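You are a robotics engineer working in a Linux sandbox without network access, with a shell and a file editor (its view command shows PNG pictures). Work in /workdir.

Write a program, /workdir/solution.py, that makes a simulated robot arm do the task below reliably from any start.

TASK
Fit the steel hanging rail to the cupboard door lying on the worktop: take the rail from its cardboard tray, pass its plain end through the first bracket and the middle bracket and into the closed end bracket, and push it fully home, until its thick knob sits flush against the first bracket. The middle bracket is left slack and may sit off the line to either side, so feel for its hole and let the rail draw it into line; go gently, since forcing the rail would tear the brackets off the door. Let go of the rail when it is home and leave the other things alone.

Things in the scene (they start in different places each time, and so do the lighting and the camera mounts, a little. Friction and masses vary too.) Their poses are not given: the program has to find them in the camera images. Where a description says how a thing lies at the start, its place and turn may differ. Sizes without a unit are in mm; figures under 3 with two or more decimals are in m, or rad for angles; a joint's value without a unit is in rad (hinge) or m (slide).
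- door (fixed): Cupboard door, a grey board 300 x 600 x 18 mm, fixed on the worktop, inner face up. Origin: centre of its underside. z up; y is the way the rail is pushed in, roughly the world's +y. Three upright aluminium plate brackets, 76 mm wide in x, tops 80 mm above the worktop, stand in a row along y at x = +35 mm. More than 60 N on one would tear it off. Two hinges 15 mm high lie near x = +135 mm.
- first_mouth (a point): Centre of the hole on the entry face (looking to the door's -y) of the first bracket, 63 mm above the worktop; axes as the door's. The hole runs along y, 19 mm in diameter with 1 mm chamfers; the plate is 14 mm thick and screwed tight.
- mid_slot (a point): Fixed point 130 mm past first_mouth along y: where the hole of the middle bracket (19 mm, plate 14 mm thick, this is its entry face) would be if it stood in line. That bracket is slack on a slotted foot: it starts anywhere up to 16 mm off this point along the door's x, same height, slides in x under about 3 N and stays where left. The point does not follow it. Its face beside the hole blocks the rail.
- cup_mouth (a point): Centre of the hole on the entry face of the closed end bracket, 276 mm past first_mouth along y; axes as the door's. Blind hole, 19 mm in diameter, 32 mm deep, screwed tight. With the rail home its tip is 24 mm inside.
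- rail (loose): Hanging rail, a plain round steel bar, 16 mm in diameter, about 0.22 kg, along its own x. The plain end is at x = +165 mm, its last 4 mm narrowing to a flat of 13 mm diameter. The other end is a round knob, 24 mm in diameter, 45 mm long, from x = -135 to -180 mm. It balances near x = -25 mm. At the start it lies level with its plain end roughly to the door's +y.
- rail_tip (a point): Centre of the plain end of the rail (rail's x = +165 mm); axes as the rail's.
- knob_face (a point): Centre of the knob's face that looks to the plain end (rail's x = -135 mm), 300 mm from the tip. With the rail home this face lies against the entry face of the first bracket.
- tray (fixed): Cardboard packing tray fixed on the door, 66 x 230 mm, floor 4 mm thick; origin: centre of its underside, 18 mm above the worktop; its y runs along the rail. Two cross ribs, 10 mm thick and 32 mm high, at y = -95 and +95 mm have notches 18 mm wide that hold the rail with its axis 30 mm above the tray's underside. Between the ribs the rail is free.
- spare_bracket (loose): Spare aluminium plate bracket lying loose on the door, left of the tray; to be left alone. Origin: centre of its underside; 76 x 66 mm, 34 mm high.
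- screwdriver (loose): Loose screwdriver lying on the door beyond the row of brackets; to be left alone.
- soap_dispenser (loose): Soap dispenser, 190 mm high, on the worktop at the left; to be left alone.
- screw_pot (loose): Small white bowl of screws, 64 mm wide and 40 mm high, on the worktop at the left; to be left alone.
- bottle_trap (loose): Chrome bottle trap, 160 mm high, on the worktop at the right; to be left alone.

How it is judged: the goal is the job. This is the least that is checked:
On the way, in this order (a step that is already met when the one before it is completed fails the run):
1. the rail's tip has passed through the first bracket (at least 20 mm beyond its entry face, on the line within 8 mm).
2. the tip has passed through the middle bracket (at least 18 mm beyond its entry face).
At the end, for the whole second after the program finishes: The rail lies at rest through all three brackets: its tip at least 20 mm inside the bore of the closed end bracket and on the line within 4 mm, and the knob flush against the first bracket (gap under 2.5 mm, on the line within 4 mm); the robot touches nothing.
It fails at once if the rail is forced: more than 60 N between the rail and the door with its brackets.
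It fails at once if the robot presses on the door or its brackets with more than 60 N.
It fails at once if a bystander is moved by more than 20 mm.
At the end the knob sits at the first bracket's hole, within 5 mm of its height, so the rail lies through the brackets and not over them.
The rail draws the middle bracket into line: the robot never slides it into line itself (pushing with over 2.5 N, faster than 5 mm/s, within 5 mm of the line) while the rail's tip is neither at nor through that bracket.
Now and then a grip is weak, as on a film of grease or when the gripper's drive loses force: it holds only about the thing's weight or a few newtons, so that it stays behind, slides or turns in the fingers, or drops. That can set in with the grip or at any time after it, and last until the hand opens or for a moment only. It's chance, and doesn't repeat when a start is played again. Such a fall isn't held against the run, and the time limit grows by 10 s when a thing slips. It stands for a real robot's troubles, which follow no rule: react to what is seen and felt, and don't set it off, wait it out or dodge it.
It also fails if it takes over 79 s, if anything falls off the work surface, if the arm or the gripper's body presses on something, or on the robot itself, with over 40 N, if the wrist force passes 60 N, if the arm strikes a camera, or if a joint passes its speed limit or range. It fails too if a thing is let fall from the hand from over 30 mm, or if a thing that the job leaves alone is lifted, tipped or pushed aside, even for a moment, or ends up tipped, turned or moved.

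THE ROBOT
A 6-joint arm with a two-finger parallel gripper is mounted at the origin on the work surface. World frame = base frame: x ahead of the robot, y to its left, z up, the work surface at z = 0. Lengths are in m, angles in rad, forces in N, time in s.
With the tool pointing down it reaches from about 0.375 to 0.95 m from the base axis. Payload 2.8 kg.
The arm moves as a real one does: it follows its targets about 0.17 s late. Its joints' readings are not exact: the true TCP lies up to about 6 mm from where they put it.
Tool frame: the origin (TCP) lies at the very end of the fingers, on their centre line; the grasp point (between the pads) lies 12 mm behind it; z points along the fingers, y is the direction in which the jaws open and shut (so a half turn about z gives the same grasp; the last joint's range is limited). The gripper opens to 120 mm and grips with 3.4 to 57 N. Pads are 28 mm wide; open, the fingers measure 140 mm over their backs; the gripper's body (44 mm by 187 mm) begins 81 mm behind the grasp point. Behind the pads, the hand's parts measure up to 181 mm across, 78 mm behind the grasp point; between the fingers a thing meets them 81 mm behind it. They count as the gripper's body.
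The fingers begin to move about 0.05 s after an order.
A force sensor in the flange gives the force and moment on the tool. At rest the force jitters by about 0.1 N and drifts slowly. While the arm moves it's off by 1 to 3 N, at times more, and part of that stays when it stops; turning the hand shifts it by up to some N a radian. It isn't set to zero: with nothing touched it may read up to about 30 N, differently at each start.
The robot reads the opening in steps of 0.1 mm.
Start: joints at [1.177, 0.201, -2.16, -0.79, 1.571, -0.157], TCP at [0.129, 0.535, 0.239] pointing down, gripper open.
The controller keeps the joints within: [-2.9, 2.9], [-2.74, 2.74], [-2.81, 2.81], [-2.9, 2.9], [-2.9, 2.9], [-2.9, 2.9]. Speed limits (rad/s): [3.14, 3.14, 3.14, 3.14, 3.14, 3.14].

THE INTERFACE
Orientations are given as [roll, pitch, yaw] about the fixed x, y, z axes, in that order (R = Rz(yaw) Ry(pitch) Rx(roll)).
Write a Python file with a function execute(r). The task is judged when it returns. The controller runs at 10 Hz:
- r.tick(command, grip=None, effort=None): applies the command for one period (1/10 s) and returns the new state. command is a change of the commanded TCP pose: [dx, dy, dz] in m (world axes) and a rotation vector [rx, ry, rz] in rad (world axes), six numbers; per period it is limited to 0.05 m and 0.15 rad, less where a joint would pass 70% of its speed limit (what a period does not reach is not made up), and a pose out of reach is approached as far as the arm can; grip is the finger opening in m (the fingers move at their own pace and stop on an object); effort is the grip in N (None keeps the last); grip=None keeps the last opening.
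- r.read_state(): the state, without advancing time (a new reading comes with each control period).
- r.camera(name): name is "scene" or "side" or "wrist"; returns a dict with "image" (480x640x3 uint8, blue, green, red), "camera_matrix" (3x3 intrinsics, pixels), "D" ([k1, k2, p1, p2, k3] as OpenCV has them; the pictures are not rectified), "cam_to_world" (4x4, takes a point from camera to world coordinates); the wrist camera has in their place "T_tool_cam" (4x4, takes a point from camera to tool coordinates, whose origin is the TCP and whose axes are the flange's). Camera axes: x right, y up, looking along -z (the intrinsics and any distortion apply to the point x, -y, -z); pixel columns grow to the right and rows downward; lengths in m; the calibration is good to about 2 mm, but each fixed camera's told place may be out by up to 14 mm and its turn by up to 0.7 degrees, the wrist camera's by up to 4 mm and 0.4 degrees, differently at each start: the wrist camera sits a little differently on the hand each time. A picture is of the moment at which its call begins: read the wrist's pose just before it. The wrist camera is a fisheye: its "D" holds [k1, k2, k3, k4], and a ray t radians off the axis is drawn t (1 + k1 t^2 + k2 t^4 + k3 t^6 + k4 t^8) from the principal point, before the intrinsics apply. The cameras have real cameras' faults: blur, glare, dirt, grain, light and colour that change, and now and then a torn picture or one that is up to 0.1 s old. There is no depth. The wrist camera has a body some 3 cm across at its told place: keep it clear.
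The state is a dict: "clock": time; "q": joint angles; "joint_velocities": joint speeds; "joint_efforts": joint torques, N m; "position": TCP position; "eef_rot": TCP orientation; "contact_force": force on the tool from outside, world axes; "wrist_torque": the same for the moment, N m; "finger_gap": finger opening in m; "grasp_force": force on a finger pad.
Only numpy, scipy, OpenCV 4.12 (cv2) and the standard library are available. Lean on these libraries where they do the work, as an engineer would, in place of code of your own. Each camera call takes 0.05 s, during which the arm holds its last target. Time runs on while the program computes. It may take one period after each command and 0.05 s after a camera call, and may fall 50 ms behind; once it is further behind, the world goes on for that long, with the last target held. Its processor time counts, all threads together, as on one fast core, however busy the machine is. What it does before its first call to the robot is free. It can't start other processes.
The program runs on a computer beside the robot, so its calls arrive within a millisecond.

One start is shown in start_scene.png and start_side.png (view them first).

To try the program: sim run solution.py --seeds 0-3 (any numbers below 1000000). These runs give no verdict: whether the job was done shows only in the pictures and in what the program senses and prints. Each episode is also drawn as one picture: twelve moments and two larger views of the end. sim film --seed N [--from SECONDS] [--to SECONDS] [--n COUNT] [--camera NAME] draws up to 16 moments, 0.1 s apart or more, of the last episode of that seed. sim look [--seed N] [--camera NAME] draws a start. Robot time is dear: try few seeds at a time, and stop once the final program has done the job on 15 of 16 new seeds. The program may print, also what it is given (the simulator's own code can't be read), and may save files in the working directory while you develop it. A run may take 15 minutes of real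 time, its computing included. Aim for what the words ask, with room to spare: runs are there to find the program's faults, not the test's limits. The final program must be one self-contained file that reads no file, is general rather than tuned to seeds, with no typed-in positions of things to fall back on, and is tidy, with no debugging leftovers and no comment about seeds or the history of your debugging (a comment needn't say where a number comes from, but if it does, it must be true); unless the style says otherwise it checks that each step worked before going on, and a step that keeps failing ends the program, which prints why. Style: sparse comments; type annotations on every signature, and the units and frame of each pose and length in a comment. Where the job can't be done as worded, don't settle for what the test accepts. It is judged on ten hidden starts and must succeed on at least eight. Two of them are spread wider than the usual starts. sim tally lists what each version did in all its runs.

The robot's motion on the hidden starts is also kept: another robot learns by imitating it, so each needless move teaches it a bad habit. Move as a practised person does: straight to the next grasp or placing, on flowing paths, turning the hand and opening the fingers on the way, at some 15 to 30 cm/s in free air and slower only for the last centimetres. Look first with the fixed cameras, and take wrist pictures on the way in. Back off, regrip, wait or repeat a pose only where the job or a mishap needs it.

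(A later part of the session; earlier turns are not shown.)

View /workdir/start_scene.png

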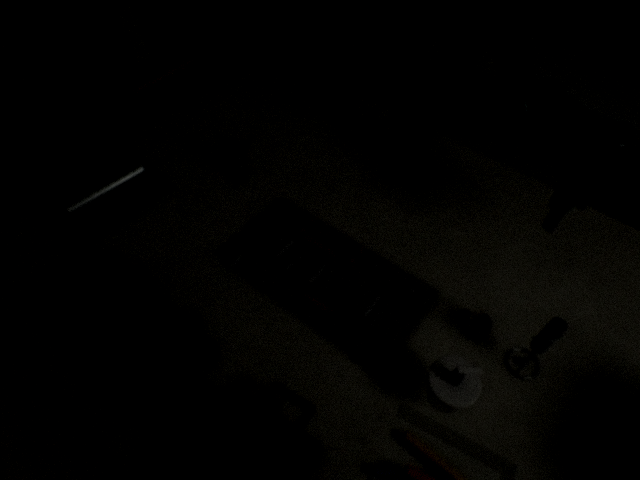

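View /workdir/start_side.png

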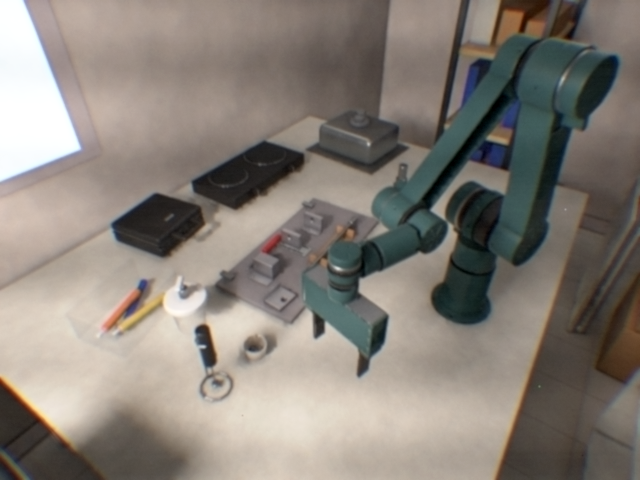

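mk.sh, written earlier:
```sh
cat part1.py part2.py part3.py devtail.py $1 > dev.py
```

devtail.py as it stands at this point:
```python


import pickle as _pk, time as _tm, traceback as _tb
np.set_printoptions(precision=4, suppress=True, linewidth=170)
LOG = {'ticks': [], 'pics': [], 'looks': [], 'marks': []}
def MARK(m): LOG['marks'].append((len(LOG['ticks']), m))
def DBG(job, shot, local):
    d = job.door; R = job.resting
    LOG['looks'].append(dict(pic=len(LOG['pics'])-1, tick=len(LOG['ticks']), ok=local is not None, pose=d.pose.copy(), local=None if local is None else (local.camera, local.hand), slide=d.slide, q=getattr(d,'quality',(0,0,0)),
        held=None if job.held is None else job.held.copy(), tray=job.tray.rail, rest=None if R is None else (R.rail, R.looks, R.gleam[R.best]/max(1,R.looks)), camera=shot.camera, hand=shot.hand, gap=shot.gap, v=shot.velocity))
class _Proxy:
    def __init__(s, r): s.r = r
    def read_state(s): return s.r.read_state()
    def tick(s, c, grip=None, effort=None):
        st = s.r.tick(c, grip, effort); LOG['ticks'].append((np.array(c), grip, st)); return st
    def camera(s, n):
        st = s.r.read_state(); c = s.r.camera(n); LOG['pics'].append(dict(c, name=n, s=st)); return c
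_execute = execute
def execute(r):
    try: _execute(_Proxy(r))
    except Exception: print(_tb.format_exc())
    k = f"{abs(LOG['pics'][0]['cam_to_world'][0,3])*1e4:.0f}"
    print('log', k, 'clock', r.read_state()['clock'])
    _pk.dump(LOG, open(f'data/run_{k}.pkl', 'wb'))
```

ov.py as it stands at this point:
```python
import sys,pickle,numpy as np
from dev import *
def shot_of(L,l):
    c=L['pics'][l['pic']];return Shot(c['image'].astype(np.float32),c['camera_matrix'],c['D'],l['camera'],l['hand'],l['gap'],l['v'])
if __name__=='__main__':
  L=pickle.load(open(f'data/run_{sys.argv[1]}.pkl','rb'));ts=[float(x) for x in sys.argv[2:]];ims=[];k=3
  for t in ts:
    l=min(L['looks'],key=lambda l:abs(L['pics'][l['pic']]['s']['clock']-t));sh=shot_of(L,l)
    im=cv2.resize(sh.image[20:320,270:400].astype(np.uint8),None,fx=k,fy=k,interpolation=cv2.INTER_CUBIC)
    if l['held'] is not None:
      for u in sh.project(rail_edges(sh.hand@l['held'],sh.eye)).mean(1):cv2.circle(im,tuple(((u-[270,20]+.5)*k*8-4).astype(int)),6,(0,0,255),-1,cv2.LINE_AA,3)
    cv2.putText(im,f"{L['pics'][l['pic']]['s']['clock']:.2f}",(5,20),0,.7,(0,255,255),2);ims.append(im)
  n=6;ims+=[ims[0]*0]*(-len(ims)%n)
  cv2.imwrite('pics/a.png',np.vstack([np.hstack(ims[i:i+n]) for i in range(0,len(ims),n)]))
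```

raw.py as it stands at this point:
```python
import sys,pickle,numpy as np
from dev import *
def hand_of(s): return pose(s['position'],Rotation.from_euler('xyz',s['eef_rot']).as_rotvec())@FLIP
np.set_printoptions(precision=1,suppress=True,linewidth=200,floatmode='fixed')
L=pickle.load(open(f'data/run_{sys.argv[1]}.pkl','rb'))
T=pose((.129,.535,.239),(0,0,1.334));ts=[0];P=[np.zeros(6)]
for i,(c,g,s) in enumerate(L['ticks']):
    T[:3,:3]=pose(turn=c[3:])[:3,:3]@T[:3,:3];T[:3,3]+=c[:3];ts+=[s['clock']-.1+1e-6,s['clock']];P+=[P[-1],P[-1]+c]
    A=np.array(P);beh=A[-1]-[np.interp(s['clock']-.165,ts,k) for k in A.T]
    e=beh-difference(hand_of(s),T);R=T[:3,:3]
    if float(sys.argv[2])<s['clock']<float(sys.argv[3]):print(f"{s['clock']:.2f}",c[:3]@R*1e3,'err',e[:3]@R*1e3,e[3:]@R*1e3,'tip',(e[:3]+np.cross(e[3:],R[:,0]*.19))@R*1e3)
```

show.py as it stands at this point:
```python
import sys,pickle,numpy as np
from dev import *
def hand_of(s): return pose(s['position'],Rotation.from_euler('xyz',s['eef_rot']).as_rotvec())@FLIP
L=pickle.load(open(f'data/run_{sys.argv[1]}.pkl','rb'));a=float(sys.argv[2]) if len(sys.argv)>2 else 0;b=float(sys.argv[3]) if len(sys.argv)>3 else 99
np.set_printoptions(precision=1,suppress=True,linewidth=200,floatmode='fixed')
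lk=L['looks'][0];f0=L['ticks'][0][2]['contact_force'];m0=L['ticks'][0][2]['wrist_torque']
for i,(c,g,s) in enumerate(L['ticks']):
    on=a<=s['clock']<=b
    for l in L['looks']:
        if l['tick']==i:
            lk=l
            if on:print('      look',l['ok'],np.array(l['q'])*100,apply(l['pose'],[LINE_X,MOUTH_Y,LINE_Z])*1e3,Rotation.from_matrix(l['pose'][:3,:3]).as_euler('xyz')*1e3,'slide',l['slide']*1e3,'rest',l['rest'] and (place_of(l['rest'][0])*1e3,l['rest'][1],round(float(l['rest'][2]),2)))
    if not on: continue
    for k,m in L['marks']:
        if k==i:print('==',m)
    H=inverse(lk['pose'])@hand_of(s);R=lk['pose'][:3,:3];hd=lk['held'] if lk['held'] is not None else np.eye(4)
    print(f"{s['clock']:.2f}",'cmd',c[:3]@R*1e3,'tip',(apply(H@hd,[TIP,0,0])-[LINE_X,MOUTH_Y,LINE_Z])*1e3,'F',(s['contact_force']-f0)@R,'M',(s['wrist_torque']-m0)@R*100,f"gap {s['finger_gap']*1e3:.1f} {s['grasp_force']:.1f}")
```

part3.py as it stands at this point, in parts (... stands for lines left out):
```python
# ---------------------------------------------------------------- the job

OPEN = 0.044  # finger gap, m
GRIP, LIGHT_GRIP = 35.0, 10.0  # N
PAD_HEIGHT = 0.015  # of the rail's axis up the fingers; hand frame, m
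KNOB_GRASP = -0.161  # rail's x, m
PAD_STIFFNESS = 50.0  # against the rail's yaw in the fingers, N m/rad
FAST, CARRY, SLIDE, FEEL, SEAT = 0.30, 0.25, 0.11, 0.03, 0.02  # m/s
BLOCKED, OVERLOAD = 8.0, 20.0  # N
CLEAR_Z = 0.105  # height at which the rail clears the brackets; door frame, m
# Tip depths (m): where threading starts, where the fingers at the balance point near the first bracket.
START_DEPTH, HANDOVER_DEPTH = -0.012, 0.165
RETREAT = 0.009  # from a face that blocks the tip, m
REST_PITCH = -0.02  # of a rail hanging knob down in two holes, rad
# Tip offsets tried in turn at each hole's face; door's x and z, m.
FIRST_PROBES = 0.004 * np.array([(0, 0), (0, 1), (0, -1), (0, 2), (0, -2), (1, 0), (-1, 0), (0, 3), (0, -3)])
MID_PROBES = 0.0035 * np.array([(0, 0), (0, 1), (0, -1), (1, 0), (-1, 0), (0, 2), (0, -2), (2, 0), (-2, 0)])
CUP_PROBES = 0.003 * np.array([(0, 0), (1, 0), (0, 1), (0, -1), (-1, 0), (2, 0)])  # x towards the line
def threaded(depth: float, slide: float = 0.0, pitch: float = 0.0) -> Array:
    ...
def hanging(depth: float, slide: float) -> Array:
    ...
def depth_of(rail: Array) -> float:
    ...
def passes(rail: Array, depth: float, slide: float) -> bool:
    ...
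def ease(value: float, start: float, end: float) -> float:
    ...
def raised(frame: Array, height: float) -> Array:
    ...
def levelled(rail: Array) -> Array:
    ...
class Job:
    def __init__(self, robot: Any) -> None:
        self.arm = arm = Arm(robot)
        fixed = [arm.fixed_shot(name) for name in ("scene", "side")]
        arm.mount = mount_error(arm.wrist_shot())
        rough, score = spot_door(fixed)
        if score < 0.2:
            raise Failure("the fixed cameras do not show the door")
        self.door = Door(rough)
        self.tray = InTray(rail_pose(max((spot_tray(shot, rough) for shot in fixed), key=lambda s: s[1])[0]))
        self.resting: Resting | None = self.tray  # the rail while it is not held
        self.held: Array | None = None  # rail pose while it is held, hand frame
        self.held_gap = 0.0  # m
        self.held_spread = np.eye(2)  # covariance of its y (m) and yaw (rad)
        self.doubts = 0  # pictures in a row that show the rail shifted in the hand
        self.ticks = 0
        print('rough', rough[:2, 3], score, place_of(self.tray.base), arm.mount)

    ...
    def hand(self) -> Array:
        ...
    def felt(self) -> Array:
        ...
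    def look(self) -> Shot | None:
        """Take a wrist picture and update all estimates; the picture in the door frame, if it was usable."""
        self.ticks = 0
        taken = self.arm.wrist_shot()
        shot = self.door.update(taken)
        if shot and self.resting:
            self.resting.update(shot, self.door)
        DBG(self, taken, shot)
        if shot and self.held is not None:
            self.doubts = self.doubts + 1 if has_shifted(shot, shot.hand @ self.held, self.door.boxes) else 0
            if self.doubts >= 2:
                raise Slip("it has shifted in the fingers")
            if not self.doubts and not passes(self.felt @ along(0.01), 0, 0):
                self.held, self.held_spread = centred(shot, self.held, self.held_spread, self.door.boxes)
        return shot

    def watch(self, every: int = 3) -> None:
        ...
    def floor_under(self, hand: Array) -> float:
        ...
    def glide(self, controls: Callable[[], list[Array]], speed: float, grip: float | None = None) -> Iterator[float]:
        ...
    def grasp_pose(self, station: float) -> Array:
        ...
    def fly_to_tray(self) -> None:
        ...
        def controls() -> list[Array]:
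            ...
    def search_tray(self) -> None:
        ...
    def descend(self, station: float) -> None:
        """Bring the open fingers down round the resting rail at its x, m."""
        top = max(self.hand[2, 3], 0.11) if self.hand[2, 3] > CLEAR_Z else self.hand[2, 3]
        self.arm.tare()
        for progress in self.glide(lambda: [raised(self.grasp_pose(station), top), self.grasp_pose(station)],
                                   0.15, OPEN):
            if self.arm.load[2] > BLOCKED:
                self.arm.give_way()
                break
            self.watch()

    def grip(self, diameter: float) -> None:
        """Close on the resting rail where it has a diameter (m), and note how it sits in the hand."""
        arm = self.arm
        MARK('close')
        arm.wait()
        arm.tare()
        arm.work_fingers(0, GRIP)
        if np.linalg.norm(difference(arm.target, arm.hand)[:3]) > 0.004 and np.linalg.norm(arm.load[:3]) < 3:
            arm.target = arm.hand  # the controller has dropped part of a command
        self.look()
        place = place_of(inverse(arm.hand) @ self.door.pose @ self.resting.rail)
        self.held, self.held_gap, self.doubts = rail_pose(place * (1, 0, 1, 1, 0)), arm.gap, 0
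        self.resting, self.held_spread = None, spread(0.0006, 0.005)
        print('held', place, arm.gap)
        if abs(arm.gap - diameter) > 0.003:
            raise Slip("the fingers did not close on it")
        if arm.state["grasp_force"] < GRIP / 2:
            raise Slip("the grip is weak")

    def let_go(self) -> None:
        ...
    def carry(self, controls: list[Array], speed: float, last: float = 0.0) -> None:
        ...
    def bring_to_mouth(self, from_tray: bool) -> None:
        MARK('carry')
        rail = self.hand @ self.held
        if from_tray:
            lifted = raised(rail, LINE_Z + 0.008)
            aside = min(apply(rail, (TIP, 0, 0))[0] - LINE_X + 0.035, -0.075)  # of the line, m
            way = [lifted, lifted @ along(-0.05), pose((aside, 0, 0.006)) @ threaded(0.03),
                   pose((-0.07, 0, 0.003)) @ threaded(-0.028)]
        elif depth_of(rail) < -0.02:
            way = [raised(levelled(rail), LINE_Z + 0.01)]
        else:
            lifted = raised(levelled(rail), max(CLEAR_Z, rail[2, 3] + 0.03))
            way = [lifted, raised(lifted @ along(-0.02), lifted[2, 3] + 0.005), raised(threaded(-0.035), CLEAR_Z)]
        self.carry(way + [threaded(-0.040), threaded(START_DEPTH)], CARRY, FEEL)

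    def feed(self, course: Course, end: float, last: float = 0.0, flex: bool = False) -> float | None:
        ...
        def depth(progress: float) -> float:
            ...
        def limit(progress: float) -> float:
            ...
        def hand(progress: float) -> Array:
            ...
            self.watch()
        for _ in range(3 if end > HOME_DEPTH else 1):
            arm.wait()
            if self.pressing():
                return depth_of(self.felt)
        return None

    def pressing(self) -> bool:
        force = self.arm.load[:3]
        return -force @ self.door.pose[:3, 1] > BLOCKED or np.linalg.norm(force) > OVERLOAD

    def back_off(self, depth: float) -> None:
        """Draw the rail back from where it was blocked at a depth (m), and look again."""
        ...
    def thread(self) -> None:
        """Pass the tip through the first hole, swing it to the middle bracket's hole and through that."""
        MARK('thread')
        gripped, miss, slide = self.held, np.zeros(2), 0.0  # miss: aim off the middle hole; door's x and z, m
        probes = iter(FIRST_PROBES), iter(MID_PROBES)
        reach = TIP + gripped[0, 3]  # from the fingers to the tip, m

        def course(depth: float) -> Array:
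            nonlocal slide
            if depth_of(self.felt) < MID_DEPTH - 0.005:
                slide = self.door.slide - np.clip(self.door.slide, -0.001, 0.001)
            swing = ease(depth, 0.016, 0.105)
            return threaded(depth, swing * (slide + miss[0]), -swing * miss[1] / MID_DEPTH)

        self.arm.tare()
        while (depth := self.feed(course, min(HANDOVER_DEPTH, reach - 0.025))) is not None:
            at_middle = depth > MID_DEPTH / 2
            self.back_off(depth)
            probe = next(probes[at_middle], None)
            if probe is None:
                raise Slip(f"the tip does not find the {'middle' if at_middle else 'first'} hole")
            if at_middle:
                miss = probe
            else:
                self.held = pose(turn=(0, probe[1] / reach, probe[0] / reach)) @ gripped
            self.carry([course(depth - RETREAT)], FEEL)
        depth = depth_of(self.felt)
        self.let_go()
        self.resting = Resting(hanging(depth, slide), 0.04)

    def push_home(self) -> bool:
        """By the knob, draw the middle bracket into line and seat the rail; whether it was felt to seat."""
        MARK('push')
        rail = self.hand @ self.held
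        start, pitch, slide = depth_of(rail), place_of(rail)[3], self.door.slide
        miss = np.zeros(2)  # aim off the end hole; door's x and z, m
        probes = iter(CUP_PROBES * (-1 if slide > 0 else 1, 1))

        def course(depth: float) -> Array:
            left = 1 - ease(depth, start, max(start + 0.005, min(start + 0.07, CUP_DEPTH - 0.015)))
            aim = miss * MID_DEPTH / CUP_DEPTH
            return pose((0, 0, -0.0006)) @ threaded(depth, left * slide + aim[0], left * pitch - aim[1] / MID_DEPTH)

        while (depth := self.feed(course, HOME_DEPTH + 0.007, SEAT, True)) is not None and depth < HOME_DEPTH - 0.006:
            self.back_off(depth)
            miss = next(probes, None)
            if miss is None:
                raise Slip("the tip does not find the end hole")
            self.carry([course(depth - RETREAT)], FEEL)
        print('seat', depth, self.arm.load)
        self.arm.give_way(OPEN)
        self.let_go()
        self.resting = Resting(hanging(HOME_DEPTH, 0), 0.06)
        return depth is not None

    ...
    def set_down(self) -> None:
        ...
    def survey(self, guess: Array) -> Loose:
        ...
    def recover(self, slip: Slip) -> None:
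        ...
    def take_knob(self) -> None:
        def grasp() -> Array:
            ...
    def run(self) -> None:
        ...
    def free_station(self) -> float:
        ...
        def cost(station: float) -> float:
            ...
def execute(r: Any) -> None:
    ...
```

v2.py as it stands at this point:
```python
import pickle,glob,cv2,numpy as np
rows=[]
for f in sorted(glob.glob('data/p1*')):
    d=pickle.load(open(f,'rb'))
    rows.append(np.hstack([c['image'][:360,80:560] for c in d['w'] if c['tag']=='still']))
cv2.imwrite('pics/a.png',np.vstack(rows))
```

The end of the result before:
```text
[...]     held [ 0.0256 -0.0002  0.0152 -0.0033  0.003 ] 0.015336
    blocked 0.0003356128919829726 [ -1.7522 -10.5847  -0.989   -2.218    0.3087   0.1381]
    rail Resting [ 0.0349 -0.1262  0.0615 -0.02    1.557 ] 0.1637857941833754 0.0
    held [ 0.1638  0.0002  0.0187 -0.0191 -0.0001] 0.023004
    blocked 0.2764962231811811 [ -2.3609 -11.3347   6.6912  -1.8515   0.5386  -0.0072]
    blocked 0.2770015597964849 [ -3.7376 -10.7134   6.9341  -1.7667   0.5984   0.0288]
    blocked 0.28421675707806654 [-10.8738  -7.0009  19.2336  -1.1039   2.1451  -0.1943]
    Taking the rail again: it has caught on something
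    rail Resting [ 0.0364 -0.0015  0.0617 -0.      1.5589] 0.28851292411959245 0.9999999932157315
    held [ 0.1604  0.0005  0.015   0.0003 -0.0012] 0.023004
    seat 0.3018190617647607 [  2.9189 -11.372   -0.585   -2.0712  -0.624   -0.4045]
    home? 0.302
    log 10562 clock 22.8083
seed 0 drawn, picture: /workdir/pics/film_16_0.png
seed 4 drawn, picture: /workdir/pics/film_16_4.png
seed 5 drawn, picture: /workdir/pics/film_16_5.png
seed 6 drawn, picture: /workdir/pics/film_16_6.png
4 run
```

```bash
cd /workdir; python3 - <<'E'
s=open('devtail.py').read()
s=s.replace("LOG['pics'].append(dict(c, name=n, s=st))","LOG['pics'].append(dict(c, name=n, s=st, image=cv2.imencode('.png' if len(LOG['pics'])<3 else '.jpg', c['image'], [cv2.IMWRITE_JPEG_QUALITY,97,cv2.IMWRITE_JPEG_SAMPLING_FACTOR,cv2.IMWRITE_JPEG_SAMPLING_FACTOR_444])[1] if 0 else c['image']))")
s=s.replace(", image=cv2.imencode('.png' if len(LOG['pics'])<3 else '.jpg', c['image'], [cv2.IMWRITE_JPEG_QUALITY,97,cv2.IMWRITE_JPEG_SAMPLING_FACTOR,cv2.IMWRITE_JPEG_SAMPLING_FACTOR_444])[1] if 0 else c['image']","")
s=s.replace("    _pk.dump(LOG","    for c in LOG['pics'][3:]: c['image'] = cv2.imencode('.jpg', c['image'], [cv2.IMWRITE_JPEG_QUALITY,98,cv2.IMWRITE_JPEG_SAMPLING_FACTOR,cv2.IMWRITE_JPEG_SAMPLING_FACTOR_444])[1]\n    _pk.dump(LOG")
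open('devtail.py','w').write(s)
s=open('ov.py').read()
s=s.replace("c=L['pics'][l['pic']];return Shot(c['image']","c=L['pics'][l['pic']];return Shot((c['image'] if c['image'].ndim==3 else cv2.imdecode(c['image'],1))")
open('ov.py','w').write(s)
s=open('show.py').read()
s=s.replace("'F',","'hand',(H[:3,3]-[LINE_X,MOUTH_Y,LINE_Z])*1e3,'tgt',(TT[:3,3]-[LINE_X,MOUTH_Y,LINE_Z])*1e3,'pitch',np.array([place_of(H)[3],place_of(TT)[3]])*1e3,'F',")
s=s.replace("    on=a<=","    T[:3,:3]=pose(turn=c[3:])[:3,:3]@T[:3,:3];T[:3,3]+=c[:3]\n    on=a<=").replace("lk=L['looks'][0];","T=START.copy();lk=L['looks'][0];").replace("    H=inverse","    TT=inverse(lk['pose'])@T;H=inverse").replace(""""cmd',c[:3]@R*1e3,""","").replace("'cmd',c[:3]@R*1e3,","")
open('show.py','w').write(s)
E
python3 show.py 10628 9.6 15.5 | cut -c1-190; python3 show.py 10562 6.3 7.8 | cut -c1-190
```

```text
      look True [73.0 85.8 -1.9] [538.4 -31.9  58.9] [ -1.4   6.3 -55.4] slide 6.25 rest None
9.72 tip [  5.3 137.6  -0.4] hand [ -2.6 -53.4 -16.3] tgt [ -2.5 -49.4 -15.9] pitch [3.0 3.0] F [ 1.3 -0.3 -1.8] M [ 0.7 -5.0 -6.6] gap 15.3 35.0
9.82 tip [  5.4 139.9  -0.5] hand [ -2.5 -51.1 -16.3] tgt [ -2.3 -43.4 -15.9] pitch [3.2 2.9] F [ 0.1 -0.7 -1.7] M [ 0.1 -1.7 -7.7] gap 15.3 35.0
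9.93 tip [  5.7 144.4  -0.5] hand [ -2.3 -46.6 -16.4] tgt [ -1.9 -34.0 -15.9] pitch [3.4 2.9] F [ 0.9 -0.6 -1.6] M [-6.2 -5.8 -4.7] gap 15.3 35.0
      look True [68.1 85.3 -1.0] [538.5 -32.0  59.0] [ -1.1   6.2 -55.0] slide 6.25 rest None
10.07 tip [  5.7 154.7  -0.6] hand [ -2.0 -36.3 -16.5] tgt [ -1.7 -28.0 -16.0] pitch [2.6 3.0] F [ 0.4 -1.2 -1.5] M [ 1.7 -8.0 -8.2] gap 15.3 35.0
10.18 tip [  6.0 159.7  -0.5] hand [ -1.7 -31.3 -16.5] tgt [ -1.5 -26.1 -15.9] pitch [2.5 2.8] F [ 0.4 -0.5 -0.9] M [ 4.2 -6.1 -6.6] gap 15.3 35.0
10.28 tip [  6.1 162.9  -0.5] hand [ -1.6 -28.1 -16.5] tgt [ -1.5 -26.1 -15.9] pitch [2.7 2.8] F [ 0.5 -1.0 -2.1] M [-0.0 -7.3 -6.6] gap 15.3 35.0
== open
10.38 tip [  6.3 164.1  -0.4] hand [ -1.3 -27.0 -16.3] tgt [ -1.5 -26.1 -15.9] pitch [3.0 2.8] F [ 0.4 -1.0  0.2] M [-0.7 -0.9  1.0] gap 21.6 0.0
10.47 tip [  6.7 164.3   0.1] hand [ -1.0 -26.8 -15.8] tgt [ -1.5 -26.1 -15.9] pitch [3.2 2.8] F [ 0.3 -0.2  0.4] M [-0.1 -1.6 -1.9] gap 40.2 0.0
10.57 tip [  6.7 164.3   0.0] hand [ -1.1 -26.8 -15.8] tgt [ -1.6 -28.7 -16.0] pitch [3.2 2.8] F [ 0.2 -0.3 -0.1] M [ 0.7  0.6 -3.8] gap 43.6 0.0
      look True [81.1 85.5 -0.0] [538.5 -32.7  59.0] [ -1.2   5.9 -55.0] slide 6.25 rest (array([  34.7, -126.1,   61.5,  -20.0, 1531.3]), 1, 1.0)
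10.72 tip [  4.7 138.8 -16.4] hand [ -1.1 -26.1 -15.9] tgt [ -1.9 -35.7 -16.3] pitch [3.0 2.5] F [ 0.6 -0.2  0.2] M [ 1.3  0.9 -1.4] gap 44.0 0.0
10.82 tip [  4.0 134.6 -16.4] hand [ -1.3 -30.3 -15.9] tgt [ -2.4 -48.3 -16.6] pitch [2.8 2.3] F [0.6 1.6 0.6] M [10.2  3.1 -6.9] gap 44.0 0.0
10.93 tip [  3.5 124.0 -16.3] hand [ -2.1 -40.9 -15.9] tgt [ -3.1 -66.1 -17.1] pitch [2.7 1.9] F [-0.7  1.2  0.4] M [11.5  1.5 -8.1] gap 44.0 0.0
      look True [72.0 85.0  0.5] [538.6 -32.6  58.7] [ -2.0   6.2 -54.8] slide 6.25 rest (array([  34.7, -126.1,   61.5,  -20.0, 1531.3]), 2, 1.0)
11.07 tip [  1.9 103.4 -15.9] hand [ -4.2 -61.5 -15.6] tgt [ -4.0 -88.9 -17.5] pitch [1.6 0.9] F [1.2 2.0 0.7] M [10.7 -1.7 -4.3] gap 44.0 0.0
11.18 tip [  2.5  86.4 -15.7] hand [ -3.6 -78.5 -15.4] tgt [  -4.8 -111.2  -18.1] pitch [2.1 0.6] F [ 0.7  1.1 -0.3] M [ 5.8 -0.8 -6.2] gap 44.0 0.0
11.28 tip [  3.0  65.6 -15.9] hand [ -3.4 -99.3 -15.3] tgt [  -5.5 -129.5  -18.7] pitch [3.3 0.4] F [-0.1  1.6 -0.9] M [ 2.8  3.2 -7.0] gap 44.0 0.0
      look True [51.8 86.1  0.6] [538.3 -32.6  58.5] [ -2.6   6.4 -55.3] slide 6.25 rest (array([  34.6, -127.1,   61.5,  -20.0, 1531.3]), 3, 1.0)
11.43 tip [  2.3  40.3 -16.9] hand [  -4.4 -124.6  -16.6] tgt [  -5.8 -144.0  -19.1] pitch [ 2.2 -0.1] F [-0.6  0.3  1.5] M [ 3.4  2.7 -7.3] gap 44.0 0.0
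11.53 tip [  1.2  28.2 -18.2] hand [  -5.3 -136.7  -18.0] tgt [  -6.3 -154.5  -19.4] pitch [ 1.2 -0.1] F [-0.6  0.4 -0.5] M [ 5.1  1.3 -8.1] gap 44.0 0.0
11.62 tip [  0.8  16.8 -19.0] hand [  -5.7 -148.1  -18.9] tgt [  -6.6 -160.7  -19.6] pitch [ 0.7 -0.1] F [0.7 0.1 1.4] M [ 2.5  3.8 -7.4] gap 44.0 0.0
      look True [76.1 77.8 -0.1] [538.2 -32.6  58.3] [ -1.8   7.0 -55.6] slide 6.25 rest (array([  34.6, -127.1,   61.5,  -20.0, 1531.3]), 4, 1.0)
11.78 tip [  0.4   6.2 -19.5] hand [  -6.1 -158.6  -19.3] tgt [  -6.7 -162.9  -19.7] pitch [0.9 0.0] F [-0.8 -0.9  0.1] M [-2.1  6.1 -6.1] gap 44.0 0.0
== close
11.88 tip [ -0.0   3.5 -19.9] hand [  -6.5 -161.4  -19.8] tgt [  -6.7 -162.9  -19.7] pitch [0.4 0.0] F [ 0.1 -1.1  0.7] M [-1.3  5.2 -4.9] gap 44.0 0.0
11.97 tip [ -0.2   2.4 -20.1] hand [  -6.6 -162.5  -20.1] tgt [  -6.7 -162.9  -19.7] pitch [0.1 0.0] F [0.4 0.4 0.7] M [ 3.7  3.5 -6.0] gap 37.8 0.0
12.07 tip [ -0.3   2.1 -20.1] hand [  -6.7 -162.7  -20.2] tgt [  -6.7 -162.9  -19.7] pitch [-0.1  0.0] F [-0.1  0.7  0.6] M [ 8.4  8.6 -1.2] gap 23.0 35.0
12.18 tip [ -0.3   2.1 -20.1] hand [  -6.7 -162.8  -20.2] tgt [  -6.7 -162.9  -19.7] pitch [-0.4  0.0] F [-0.0  0.7  0.9] M [15.6 11.5  0.3] gap 23.0 35.0
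      look True [79.2 84.8 -0.0] [538.4 -31.0  58.6] [ -1.8   7.4 -55.5] slide 6.25 rest (array([  34.7, -125.1,   61.6,  -20.0, 1531.3]), 5, 0.99)
== push
12.32 tip [ -0.4   0.5 -20.4] hand [  -6.8 -164.4  -20.5] tgt [  -7.3 -162.1  -19.8] pitch [-0.7  0.0] F [-0.3  1.0  1.0] M [18.4 13.0  0.3] gap 23.0 35.0
12.43 tip [ -0.1   0.5 -20.4] hand [  -6.8 -164.4  -20.5] tgt [  -7.0 -154.8  -19.5] pitch [-0.6  1.0] F [-0.3  1.1  1.1] M [18.4 15.7 10.6] gap 23.0 35.0
12.53 tip [  1.1   1.8 -20.9] hand [  -6.4 -163.0  -20.4] tgt [  -5.6 -144.4  -18.8] pitch [2.9 4.0] F [-2.6 -3.8  1.6] M [-41.9  56.8  38.9] gap 23.0 35.0
      look True [76.5 83.0  0.8] [538.4 -30.9  58.6] [ -1.9   7.6 -55.8] slide 6.25 rest None
12.68 tip [  8.1 176.8  -1.5] hand [  -5.8 -152.5  -20.6] tgt [  -3.9 -134.0  -18.1] pitch [9.4 8.0] F [-4.5 -7.9  9.5] M [-124.2   97.9   31.4] gap 23.0 35.0
== blocked
12.78 tip [  7.3 183.8  -2.0] hand [  -4.6 -145.6  -20.5] tgt [  -5.8 -152.5  -20.6] pitch [11.2  8.0] F [-5.0 -5.7 12.4] M [-104.5  105.5   27.7] gap 23.0 35.0
12.88 tip [  6.3 184.4   0.2] hand [  -4.1 -144.9  -20.6] tgt [  -5.9 -154.8  -20.7] pitch [4.5 8.0] F [-4.3  1.8 12.1] M [41.0 85.2 17.9] gap 23.0 35.0
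12.97 tip [  4.9 183.1   2.2] hand [  -4.5 -146.1  -20.7] tgt [  -6.0 -159.8  -20.7] pitch [-2.2  8.0] F [-2.1  7.4 11.2] M [149.4  40.6   0.9] gap 23.0 35.0
13.07 tip [  4.3 177.8   1.3] hand [  -5.4 -151.5  -20.7] tgt [  -6.1 -161.6  -20.7] pitch [0.6 8.0] F [0.8 3.4 5.7] M [ 73.8  -9.6 -11.7] gap 23.0 35.0
      look True [77.7 81.4  1.3] [538.4 -31.0  58.5] [ -1.8   7.7 -55.6] slide 6.0 rest None
13.22 tip [  4.2 173.1   1.1] hand [  -5.5 -156.2  -20.6] tgt [  -6.2 -161.5  -20.6] pitch [1.5 8.1] F [0.4 3.1 4.3] M [64.4 -3.4 -6.5] gap 23.0 35.0
      look True [79.0 80.7  0.8] [538.3 -31.1  58.6] [ -1.8   7.7 -55.5] slide 5.0 rest None
13.38 tip [  4.6 170.5   0.2] hand [  -5.4 -158.8  -20.9] tgt [  -6.7 -161.4  -20.4] pitch [3.3 5.7] F [0.6 3.4 5.1] M [77.3 -5.6 -2.9] gap 23.0 35.0
13.47 tip [  4.7 169.8   0.2] hand [  -5.7 -159.5  -20.9] tgt [  -7.7 -161.4  -19.9] pitch [3.4 2.1] F [0.7 3.2 5.5] M [74.4 -4.6 -2.5] gap 23.0 35.0
13.57 tip [  5.5 168.8   0.2] hand [  -6.0 -160.4  -20.9] tgt [  -8.3 -161.4  -19.6] pitch [3.4 0.1] F [-0.2  3.2  5.0] M [78.8 -0.7  6.3] gap 23.0 35.0
      look True [78.8 84.6 -0.2] [538.4 -31.1  58.6] [ -1.6   7.8 -55.7] slide 5.0 rest None
13.72 tip [  6.8 168.2   0.5] hand [  -6.3 -161.0  -20.9] tgt [  -8.0 -158.5  -19.5] pitch [2.6 0.5] F [-0.4  3.6  5.6] M [74.2 13.7 26.9] gap 23.0 35.0
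13.82 tip [  7.8 168.2   0.4] hand [  -6.3 -161.0  -20.9] tgt [  -7.0 -150.8  -19.1] pitch [2.7 2.0] F [-0.5  3.6  5.4] M [74.8 17.6 41.9] gap 23.0 35.0
13.93 tip [  9.0 168.7  -1.8] hand [  -6.2 -160.6  -20.7] tgt [  -5.3 -140.5  -18.4] pitch [10.1  5.4] F [-2.2 -4.9  5.7] M [-74.9  48.3  55.1] gap 23.0 35.0
      look True [80.1 84.5 -0.0] [538.4 -31.1  58.6] [ -1.9   7.8 -55.7] slide 5.0 rest None
14.07 tip [  8.8 178.1  -3.3] hand [  -5.2 -151.3  -20.8] tgt [  -3.4 -130.3  -17.7] pitch [14.3  9.5] F [-4.2 -7.4  9.1] M [-106.8   76.8   58.1] gap 23.0 35.0
14.18 tip [  8.3 185.8  -4.2] hand [  -4.3 -143.7  -20.5] tgt [  -1.8 -120.0  -17.1] pitch [17.8 13.8] F [-5.5 -5.9 11.0] M [-107.4   99.1   48.7] gap 23.0 35.0
14.28 tip [  7.4 195.2  -5.2] hand [  -3.1 -134.5  -20.0] tgt [  -0.6 -109.5  -16.6] pitch [22.4 17.3] F [-5.4 -7.5 10.8] M [-108.7  127.9   40.9] gap 23.0 35.0
      look True [74.9 80.8  0.4] [538.3 -31.0  58.8] [ -2.6   7.7 -55.0] slide 5.0 rest None
14.43 tip [  5.9 209.1  -5.9] hand [  -1.4 -120.7  -19.8] tgt [ -0.0 -98.9 -16.6] pitch [25.0 18.9] F [-5.7 -7.2 12.0] M [-97.4 137.9  38.5] gap 23.0 35.0
14.53 tip [  5.3 217.5  -6.3] hand [  -0.8 -112.3  -19.6] tgt [ -0.0 -88.0 -16.5] pitch [27.2 19.2] F [-7.3 -6.6 12.7] M [-94.6 146.4  35.0] gap 23.0 35.0
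14.62 tip [  4.9 227.5  -6.6] hand [  -0.3 -102.4  -19.3] tgt [ -0.0 -77.2 -16.4] pitch [28.8 19.4] F [-6.7 -6.7 13.5] M [-94.0 154.8  35.6] gap 23.0 35.0
      look True [64.7 84.0 -0.3] [538.4 -31.1  58.8] [ -2.5   7.4 -54.9] slide 4.500000000000001 rest None
14.78 tip [  4.5 241.3  -6.6] hand [ -0.1 -88.6 -18.9] tgt [ -0.1 -66.9 -16.4] pitch [30.2 19.5] F [-8.6 -7.7 15.0] M [-105.4  174.2   33.4] gap 23.0 35.0
14.88 tip [  4.6 249.1  -6.9] hand [  0.1 -80.9 -18.7] tgt [ -0.1 -59.9 -16.4] pitch [31.6 19.5] F [-9.4 -7.1 16.5] M [-106.6  194.3   29.5] gap 23.0 35.0
14.97 tip [  4.5 256.6  -6.9] hand [  0.2 -73.3 -18.5] tgt [ -0.0 -56.3 -16.4] pitch [32.2 19.5] F [-9.9 -7.6 18.5] M [-116.7  211.8   30.3] gap 23.0 35.0
== blocked
15.07 tip [  4.1 261.4  -6.7] hand [  0.4 -68.6 -18.4] tgt [  0.2 -73.3 -18.5] pitch [31.8 19.5] F [-11.1  -5.8  19.0] M [-100.8  221.6   27.3] gap 23.0 35.0
15.18 tip [  3.2 261.5  -3.7] hand [  0.7 -68.3 -18.5] tgt [  0.2 -75.5 -18.5] pitch [22.5 19.5] F [-11.2   3.4  20.2] M [ 89.3 220.7  28.8] gap 23.0 35.0
15.28 tip [  2.7 259.2  -2.2] hand [  0.6 -70.6 -18.6] tgt [  0.7 -68.3 -18.5] pitch [17.5 19.5] F [-9.0  5.0 17.2] M [133.0 170.9  27.1] gap 23.0 35.0
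== recover
== open
15.38 tip [  2.8 258.3  -4.0] hand [  0.0 -71.5 -19.7] tgt [  0.7 -68.3 -18.5] pitch [19.8 19.5] F [1.8 1.2 0.1] M [ 18.2 -10.7  -4.0] gap 29.3 0.0
15.47 tip [  3.7 258.4  -3.7] hand [  0.4 -71.4 -19.3] tgt [  0.7 -68.3 -18.5] pitch [20.3 19.5] F [0.5 0.8 1.2] M [12.5 -4.9 -5.7] gap 42.0 0.0
      look True [52.6 81.6  0.3] [639.2 -78.4  58.3] [ -7.2   6.4 -68.5] slide 4.500000000000001 rest None
6.31 tip [-101.0   55.9    8.5] hand [ -97.3 -134.7   -6.1] tgt [ -92.0 -164.6   -9.4] pitch [5.9 4.0] F [-1.5  0.6 -1.5] M [ 2.3  6.3 15.4] gap 15.3 35.0
6.41 tip [-96.8  38.0   6.7] hand [ -94.4 -152.6   -8.2] tgt [ -85.7 -185.0  -10.2] pitch [4.2 3.8] F [-1.9  2.0 -2.3] M [ 1.2 12.1 11.2] gap 15.3 35.0
6.51 tip [-90.0  17.7   5.6] hand [ -89.0 -172.9   -9.3] tgt [ -77.1 -200.6  -11.1] pitch [4.1 3.6] F [-1.9  1.9 -2.8] M [ 0.7  6.9 13.8] gap 15.3 35.0
      look True [62.6 79.7  0.6] [639.2 -78.5  57.8] [ -6.5   7.9 -68.1] slide 4.0 rest None
6.66 tip [-79.6  -5.3   4.9] hand [ -79.7 -195.9   -9.9] tgt [ -65.4 -212.1  -11.7] pitch [5.1 3.9] F [-2.8  0.5 -1.7] M [-2.0 12.5 13.7] gap 15.3 35.0
6.76 tip [-71.8 -15.0   3.6] hand [ -71.9 -205.6  -11.6] tgt [ -50.2 -220.5  -12.7] pitch [3.2 3.6] F [-1.6  0.8 -3.2] M [ 3.4 14.1 13.3] gap 15.3 35.0
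6.86 tip [-58.9 -24.6   2.7] hand [ -59.0 -215.2  -12.4] tgt [ -32.9 -224.9  -13.5] pitch [3.3 3.5] F [-1.1 -0.0 -0.9] M [-1.1  7.9 10.5] gap 15.3 35.0
      look True [62.4 79.2  0.8] [639.4 -77.2  57.6] [ -5.6   9.4 -68.7] slide 4.0 rest None
7.01 tip [-39.9 -37.2   1.8] hand [ -40.0 -227.8  -13.0] tgt [ -18.7 -226.1  -14.0] pitch [4.6 3.9] F [-2.9  0.3 -0.7] M [-5.9  7.0 12.2] gap 15.3 35.0
7.11 tip [-28.9 -39.4   0.7] hand [ -29.6 -230.0  -14.4] tgt [  -8.7 -222.6  -14.5] pitch [3.1 3.7] F [-2.6  0.3 -1.0] M [-4.0  6.1  8.8] gap 15.3 35.0
7.21 tip [-17.6 -38.1   0.3] hand [ -18.4 -228.7  -14.8] tgt [  -2.7 -215.9  -14.9] pitch [3.4 3.5] F [-0.7 -1.0 -2.1] M [-6.8 -1.3  8.9] gap 15.3 35.0
      look True [78.5 78.2  0.5] [639.6 -77.4  58.4] [ -6.2   8.9 -68.0] slide 3.75 rest None
7.36 tip [ -6.8 -29.0  -1.2] hand [  -7.2 -219.6  -16.5] tgt [  -0.4 -207.5  -15.6] pitch [2.3 3.1] F [-1.1 -0.1 -0.4] M [-0.4 -0.6  9.5] gap 15.3 35.0
7.46 tip [ -3.3 -22.4  -1.2] hand [  -3.6 -213.0  -16.5] tgt [  -0.0 -202.6  -15.4] pitch [2.4 3.2] F [-1.3 -0.6 -2.0] M [0.0 3.8 9.5] gap 15.3 35.0
== thread
7.56 tip [ -1.1 -15.8  -1.2] hand [  -1.1 -206.4  -16.4] tgt [   0.0 -196.4  -15.3] pitch [2.5 3.2] F [-0.9 -1.2 -2.5] M [ 0.3  1.3 11.2] gap 15.3 35.0
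      look True [71.0 78.3 -0.2] [638.6 -77.3  58.8] [ -6.2   8.2 -66.3] slide 3.0 rest None
7.71 tip [ 2.2 -8.7 -1.5] hand [   2.0 -199.3  -16.8] tgt [   0.4 -192.8  -15.4] pitch [2.4 3.2] F [-0.4  1.1 -0.8] M [ 2.3 -6.7 13.7] gap 15.3 35.0
```

```bash
cd /workdir; python3 - <<'E'
def rep(s,a,b):
    assert s.count(a)==1,(s.count(a),a);return s.replace(a,b)
s=open('part3.py').read()
a=s.index("    def feed(");b=s.index("    def pressing")
s=s[:a]+'''    def feed(self, course: Course, end: float, by_knob: bool) -> float | None:
        """Push the rail to a depth (m) on a course of poses by depth (door frame); the depth if it is blocked."""
        arm, start = self.arm, depth_of(self.hand @ self.held)
        bend = 0.0  # of the rail in the pads, rad

        def depth(progress: float) -> float:
            return start + progress * (end - start)

        def limit(progress: float) -> float:
            now = depth(progress)
            if now > HOME_DEPTH - 0.003:
                return SEAT
            if now > CUP_DEPTH - 0.004 or any(-0.004 < now - face < 0.011 for face in (0, MID_DEPTH)):
                return FEEL
            return NEAR if now < 0 or (by_knob and now < start + 0.025) else SLIDE

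        def hand(progress: float) -> Array:
            rail = pose(self.give + (0, 0, SAG)) @ course(depth(progress))
            return self.door.pose @ rail @ inverse(pose(turn=(0, 0, bend)) @ self.held)

        for progress in arm.sweep(hand, limit, SEAT if by_knob else 0):
            if self.pressing():
                return depth_of(self.felt)
            force = arm.load[:3] @ self.door.pose[:3, :3]
            self.give = np.clip(self.give + YIELD * (force - np.clip(force, -FORCE_BAND, FORCE_BAND)), -0.005, 0.005)
            if depth(progress) > CUP_DEPTH + 0.011:
                bend *= 0.7
            elif by_knob and depth(progress) < CUP_DEPTH:
                bend += 0.6 * (np.clip(arm.load[5] / PAD_STIFFNESS, -0.015, 0.015) - bend)
            if depth(progress) < -0.008:
                arm.tare()
            self.watch(2 if depth(progress) < 0 else 3)
        for _ in range(3 if by_knob else 1):
            arm.wait()
            if self.pressing():
                return depth_of(self.felt)
        return None

'''+s[b:]
s=rep(s,"self.feed(course, min(HANDOVER_DEPTH, reach - 0.025))","self.feed(course, min(HANDOVER_DEPTH, reach - 0.025), False)")
s=rep(s,"HOME_DEPTH + 0.007, SEAT, True)","HOME_DEPTH + 0.007, True)")
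s=rep(s,"FAST, CARRY, SLIDE, FEEL, SEAT = 0.30, 0.25, 0.11, 0.03, 0.02  # m/s","""FAST, CARRY, SLIDE, NEAR, FEEL, SEAT = 0.30, 0.25, 0.11, 0.055, 0.03, 0.02  # m/s
SAG = 0.0008  # how far the moving hand runs below its target, m
# Sideways force beyond the band (door frame, N) moves the hand away by YIELD m/N each tick.
FORCE_BAND, YIELD = np.array([4.5, np.inf, 2.5]), 0.00012""")
s=rep(s,"START_DEPTH, HANDOVER_DEPTH = -0.012, 0.165","START_DEPTH, HANDOVER_DEPTH = -0.026, 0.165")
s=rep(s,"threaded(-0.040), threaded(START_DEPTH)], CARRY, FEEL)","threaded(-0.046), threaded(START_DEPTH)], CARRY, NEAR)")
s=rep(s,"        self.ticks = 0\n        print(","        self.give = np.zeros(3)  # how far the hand has yielded to side forces; door frame, m\n        self.ticks = 0\n        print(")
s=rep(s,"self.resting, self.held_spread = None, spread(0.0006, 0.005)","self.resting, self.held_spread, self.give = None, spread(0.0006, 0.005), np.zeros(3)")
s=rep(s,"""            left = 1 - ease(depth, start, max(start + 0.005, min(start + 0.07, CUP_DEPTH - 0.015)))
            aim = miss * MID_DEPTH / CUP_DEPTH
            return pose((0, 0, -0.0006)) @ threaded(depth, left * slide + aim[0], left * pitch - aim[1] / MID_DEPTH)
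""","""            room = np.clip(CUP_DEPTH - 0.015 - start, 0.005, 0.07)  # to swing into line, m
            askew, tilted = (1 - ease(depth, start, start + share * room) for share in (1, 0.3))
            return threaded(depth, askew * slide + miss[0] * MID_DEPTH / CUP_DEPTH,
                            tilted * pitch - miss[1] / CUP_DEPTH)
""")
s=rep(s,"""        self.arm.tare()
        while (depth""","""        while (depth""")
open('part3.py','w').write(s)
E
sh mk.sh; sim run dev.py --seeds 4-7
cat > ortho.py <<'E'
import glob,pickle
from ov import *
ims=[]
for f in sorted(glob.glob('data/run_*'))[:16]:
    try:L=pickle.load(open(f,'rb'))
    except Exception: continue
    c=L['pics'][0];sh=Shot(c['image'].astype(np.float32),c['camera_matrix'],c['D'],c['cam_to_world'])
    v=sh.plan_view(L['looks'][-1]['pose']@pose((0,-.2,0)),(.4,.6),.003)[::-1];v=(np.clip(v/np.percentile(v,98),0,1)**.7*255).astype(np.uint8).copy()
    px=lambda x,y:(int(133+x/.003),int(200-(y+.2)/.003))
    cv2.polylines(v,[np.array([px(-.09,-.25),px(-.04,-.49),px(.035,-.515)])],False,(0,0,255));cv2.putText(v,f[9:14],(5,15),0,.5,(0,255,255));ims.append(v)
ims+=[ims[0]*0]*(-len(ims)%8)
cv2.imwrite('pics/a.png',np.vstack([np.hstack(ims[i:i+8]) for i in range(0,len(ims),8)]))
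E
python3 ortho.py
```

View /workdir/pics/a.png

```text
seed 4: ran (17.89 s, 0.14 s of it while the program computed)
  peaks (forces smoothed over 0.04 s; joint_speed as a share of its limit): {'wrist_N': 9.56, 'joint_speed': 0.3}
  printed:
    rough [0.5733 0.101 ] 0.7477441430091858 [-0.1043 -0.0538  0.048  -0.      1.4808] [-0.0025 -0.0005  0.0022]
    rail InTray [-0.0875 -0.0553  0.048  -0.      1.492 ] 0.2342377465302708 0.9949422050691457
    held [ 0.0264  0.0003  0.0168 -0.0044  0.0022] 0.015336
    rail Resting [ 0.0348 -0.1261  0.0615 -0.02    1.5412] 0.16376525843093312 0.0
    held [ 0.1627  0.0002  0.019  -0.0193 -0.0004] 0.023004
    seat 0.3003877458912965 [-0.1312 -8.9438 -2.1026 -1.569  -0.0362 -0.1411]
    home? 0.303
    log 10679 clock 16.5083
seed 5: ran (19.45 s, 0.15 s of it while the program computed)
  peaks (forces smoothed over 0.04 s; joint_speed as a share of its limit): {'wrist_N': 10.42, 'joint_speed': 0.36}
  printed:
    rough [0.5169 0.0992] 0.7199743390083313 [-0.0824 -0.029   0.048  -0.      1.6308] [-0.0043  0.0001  0.0005]
    rail InTray [-0.0983 -0.0322  0.048  -0.      1.6407] 0.2573633345729568 0.7895787735214803
    held [ 0.0261 -0.      0.0162 -0.0027 -0.0029] 0.015336
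    rail Resting [ 0.0347 -0.1267  0.0615 -0.02    1.5313] 0.16314632806595922 0.0
    held [ 0.1636 -0.0001  0.0189 -0.0198 -0.0003] 0.023004
    Taking the rail again: it has shifted in the fingers
    rail Resting [ 0.0377 -0.0115  0.0617 -0.      1.5451] 0.27843794131418764 0.9895805250853301
    held [ 0.161   0.      0.0153 -0.0008 -0.0021] 0.023004
    seat 0.30113600808636964 [ 2.9023 -9.6039 -3.0355 -1.8144 -0.5888 -0.3529]
    home? 0.301
    log 10628 clock 18.0583
seed 6: ran (18.41 s, 0.16 s of it while the program computed)
  peaks (forces smoothed over 0.04 s; joint_speed as a share of its limit): {'wrist_N': 13.32, 'joint_speed': 0.36}
  printed:
    rough [0.643  0.0557] 0.6686171889305115 [-0.113  -0.065   0.048  -0.      1.6908] [-0.0016  0.0006 -0.0033]
    rail InTray [-0.0821 -0.0487  0.048   0.      1.6644] 0.24061562676690393 0.9856368504533493
    held [ 0.0256 -0.0002  0.0152 -0.0033  0.003 ] 0.015336
    rail Resting [ 0.0349 -0.126   0.0615 -0.02    1.557 ] 0.1639562915754557 0.0
    held [ 0.1628  0.0002  0.0189 -0.0197 -0.0003] 0.023004
    seat 0.30073723494710614 [  2.2203 -12.9636  -3.5662  -2.4482  -0.3651  -0.1583]
    home? 0.302
    log 10562 clock 17.0083
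seed 7: ran (18.59 s, 0.14 s of it while the program computed)
  peaks (forces smoothed over 0.04 s; joint_speed as a share of its limit): {'wrist_N': 8.99, 'joint_speed': 0.3}
  printed:
    rough [ 0.5231 -0.0325] 0.6489647428194683 [-0.0747 -0.0957  0.048  -0.      1.7808] [-0.0017 -0.0016 -0.0017]
    rail InTray [-0.0938 -0.0117  0.048   0.      1.6465] 0.2777776080141426 0.9938809481163392
    held [ 0.0266  0.0001  0.0157 -0.0022  0.0038] 0.015336
    rail Resting [ 0.0355 -0.1264  0.0615 -0.02    1.6261] 0.16332923560200446 0.0
    held [ 0.1631  0.0001  0.0189 -0.0196 -0.0002] 0.023004
    seat 0.3031510331085725 [-1.8372 -8.6056 -2.9871 -1.6634  0.4166  0.1789]
    home? 0.303
    log 10447 clock 17.2083
seed 4 drawn, picture: /workdir/pics/film_20_4.png
seed 5 drawn, picture: /workdir/pics/film_20_5.png
seed 6 drawn, picture: /workdir/pics/film_20_6.png
seed 7 drawn, picture: /workdir/pics/film_20_7.png
4 run
```

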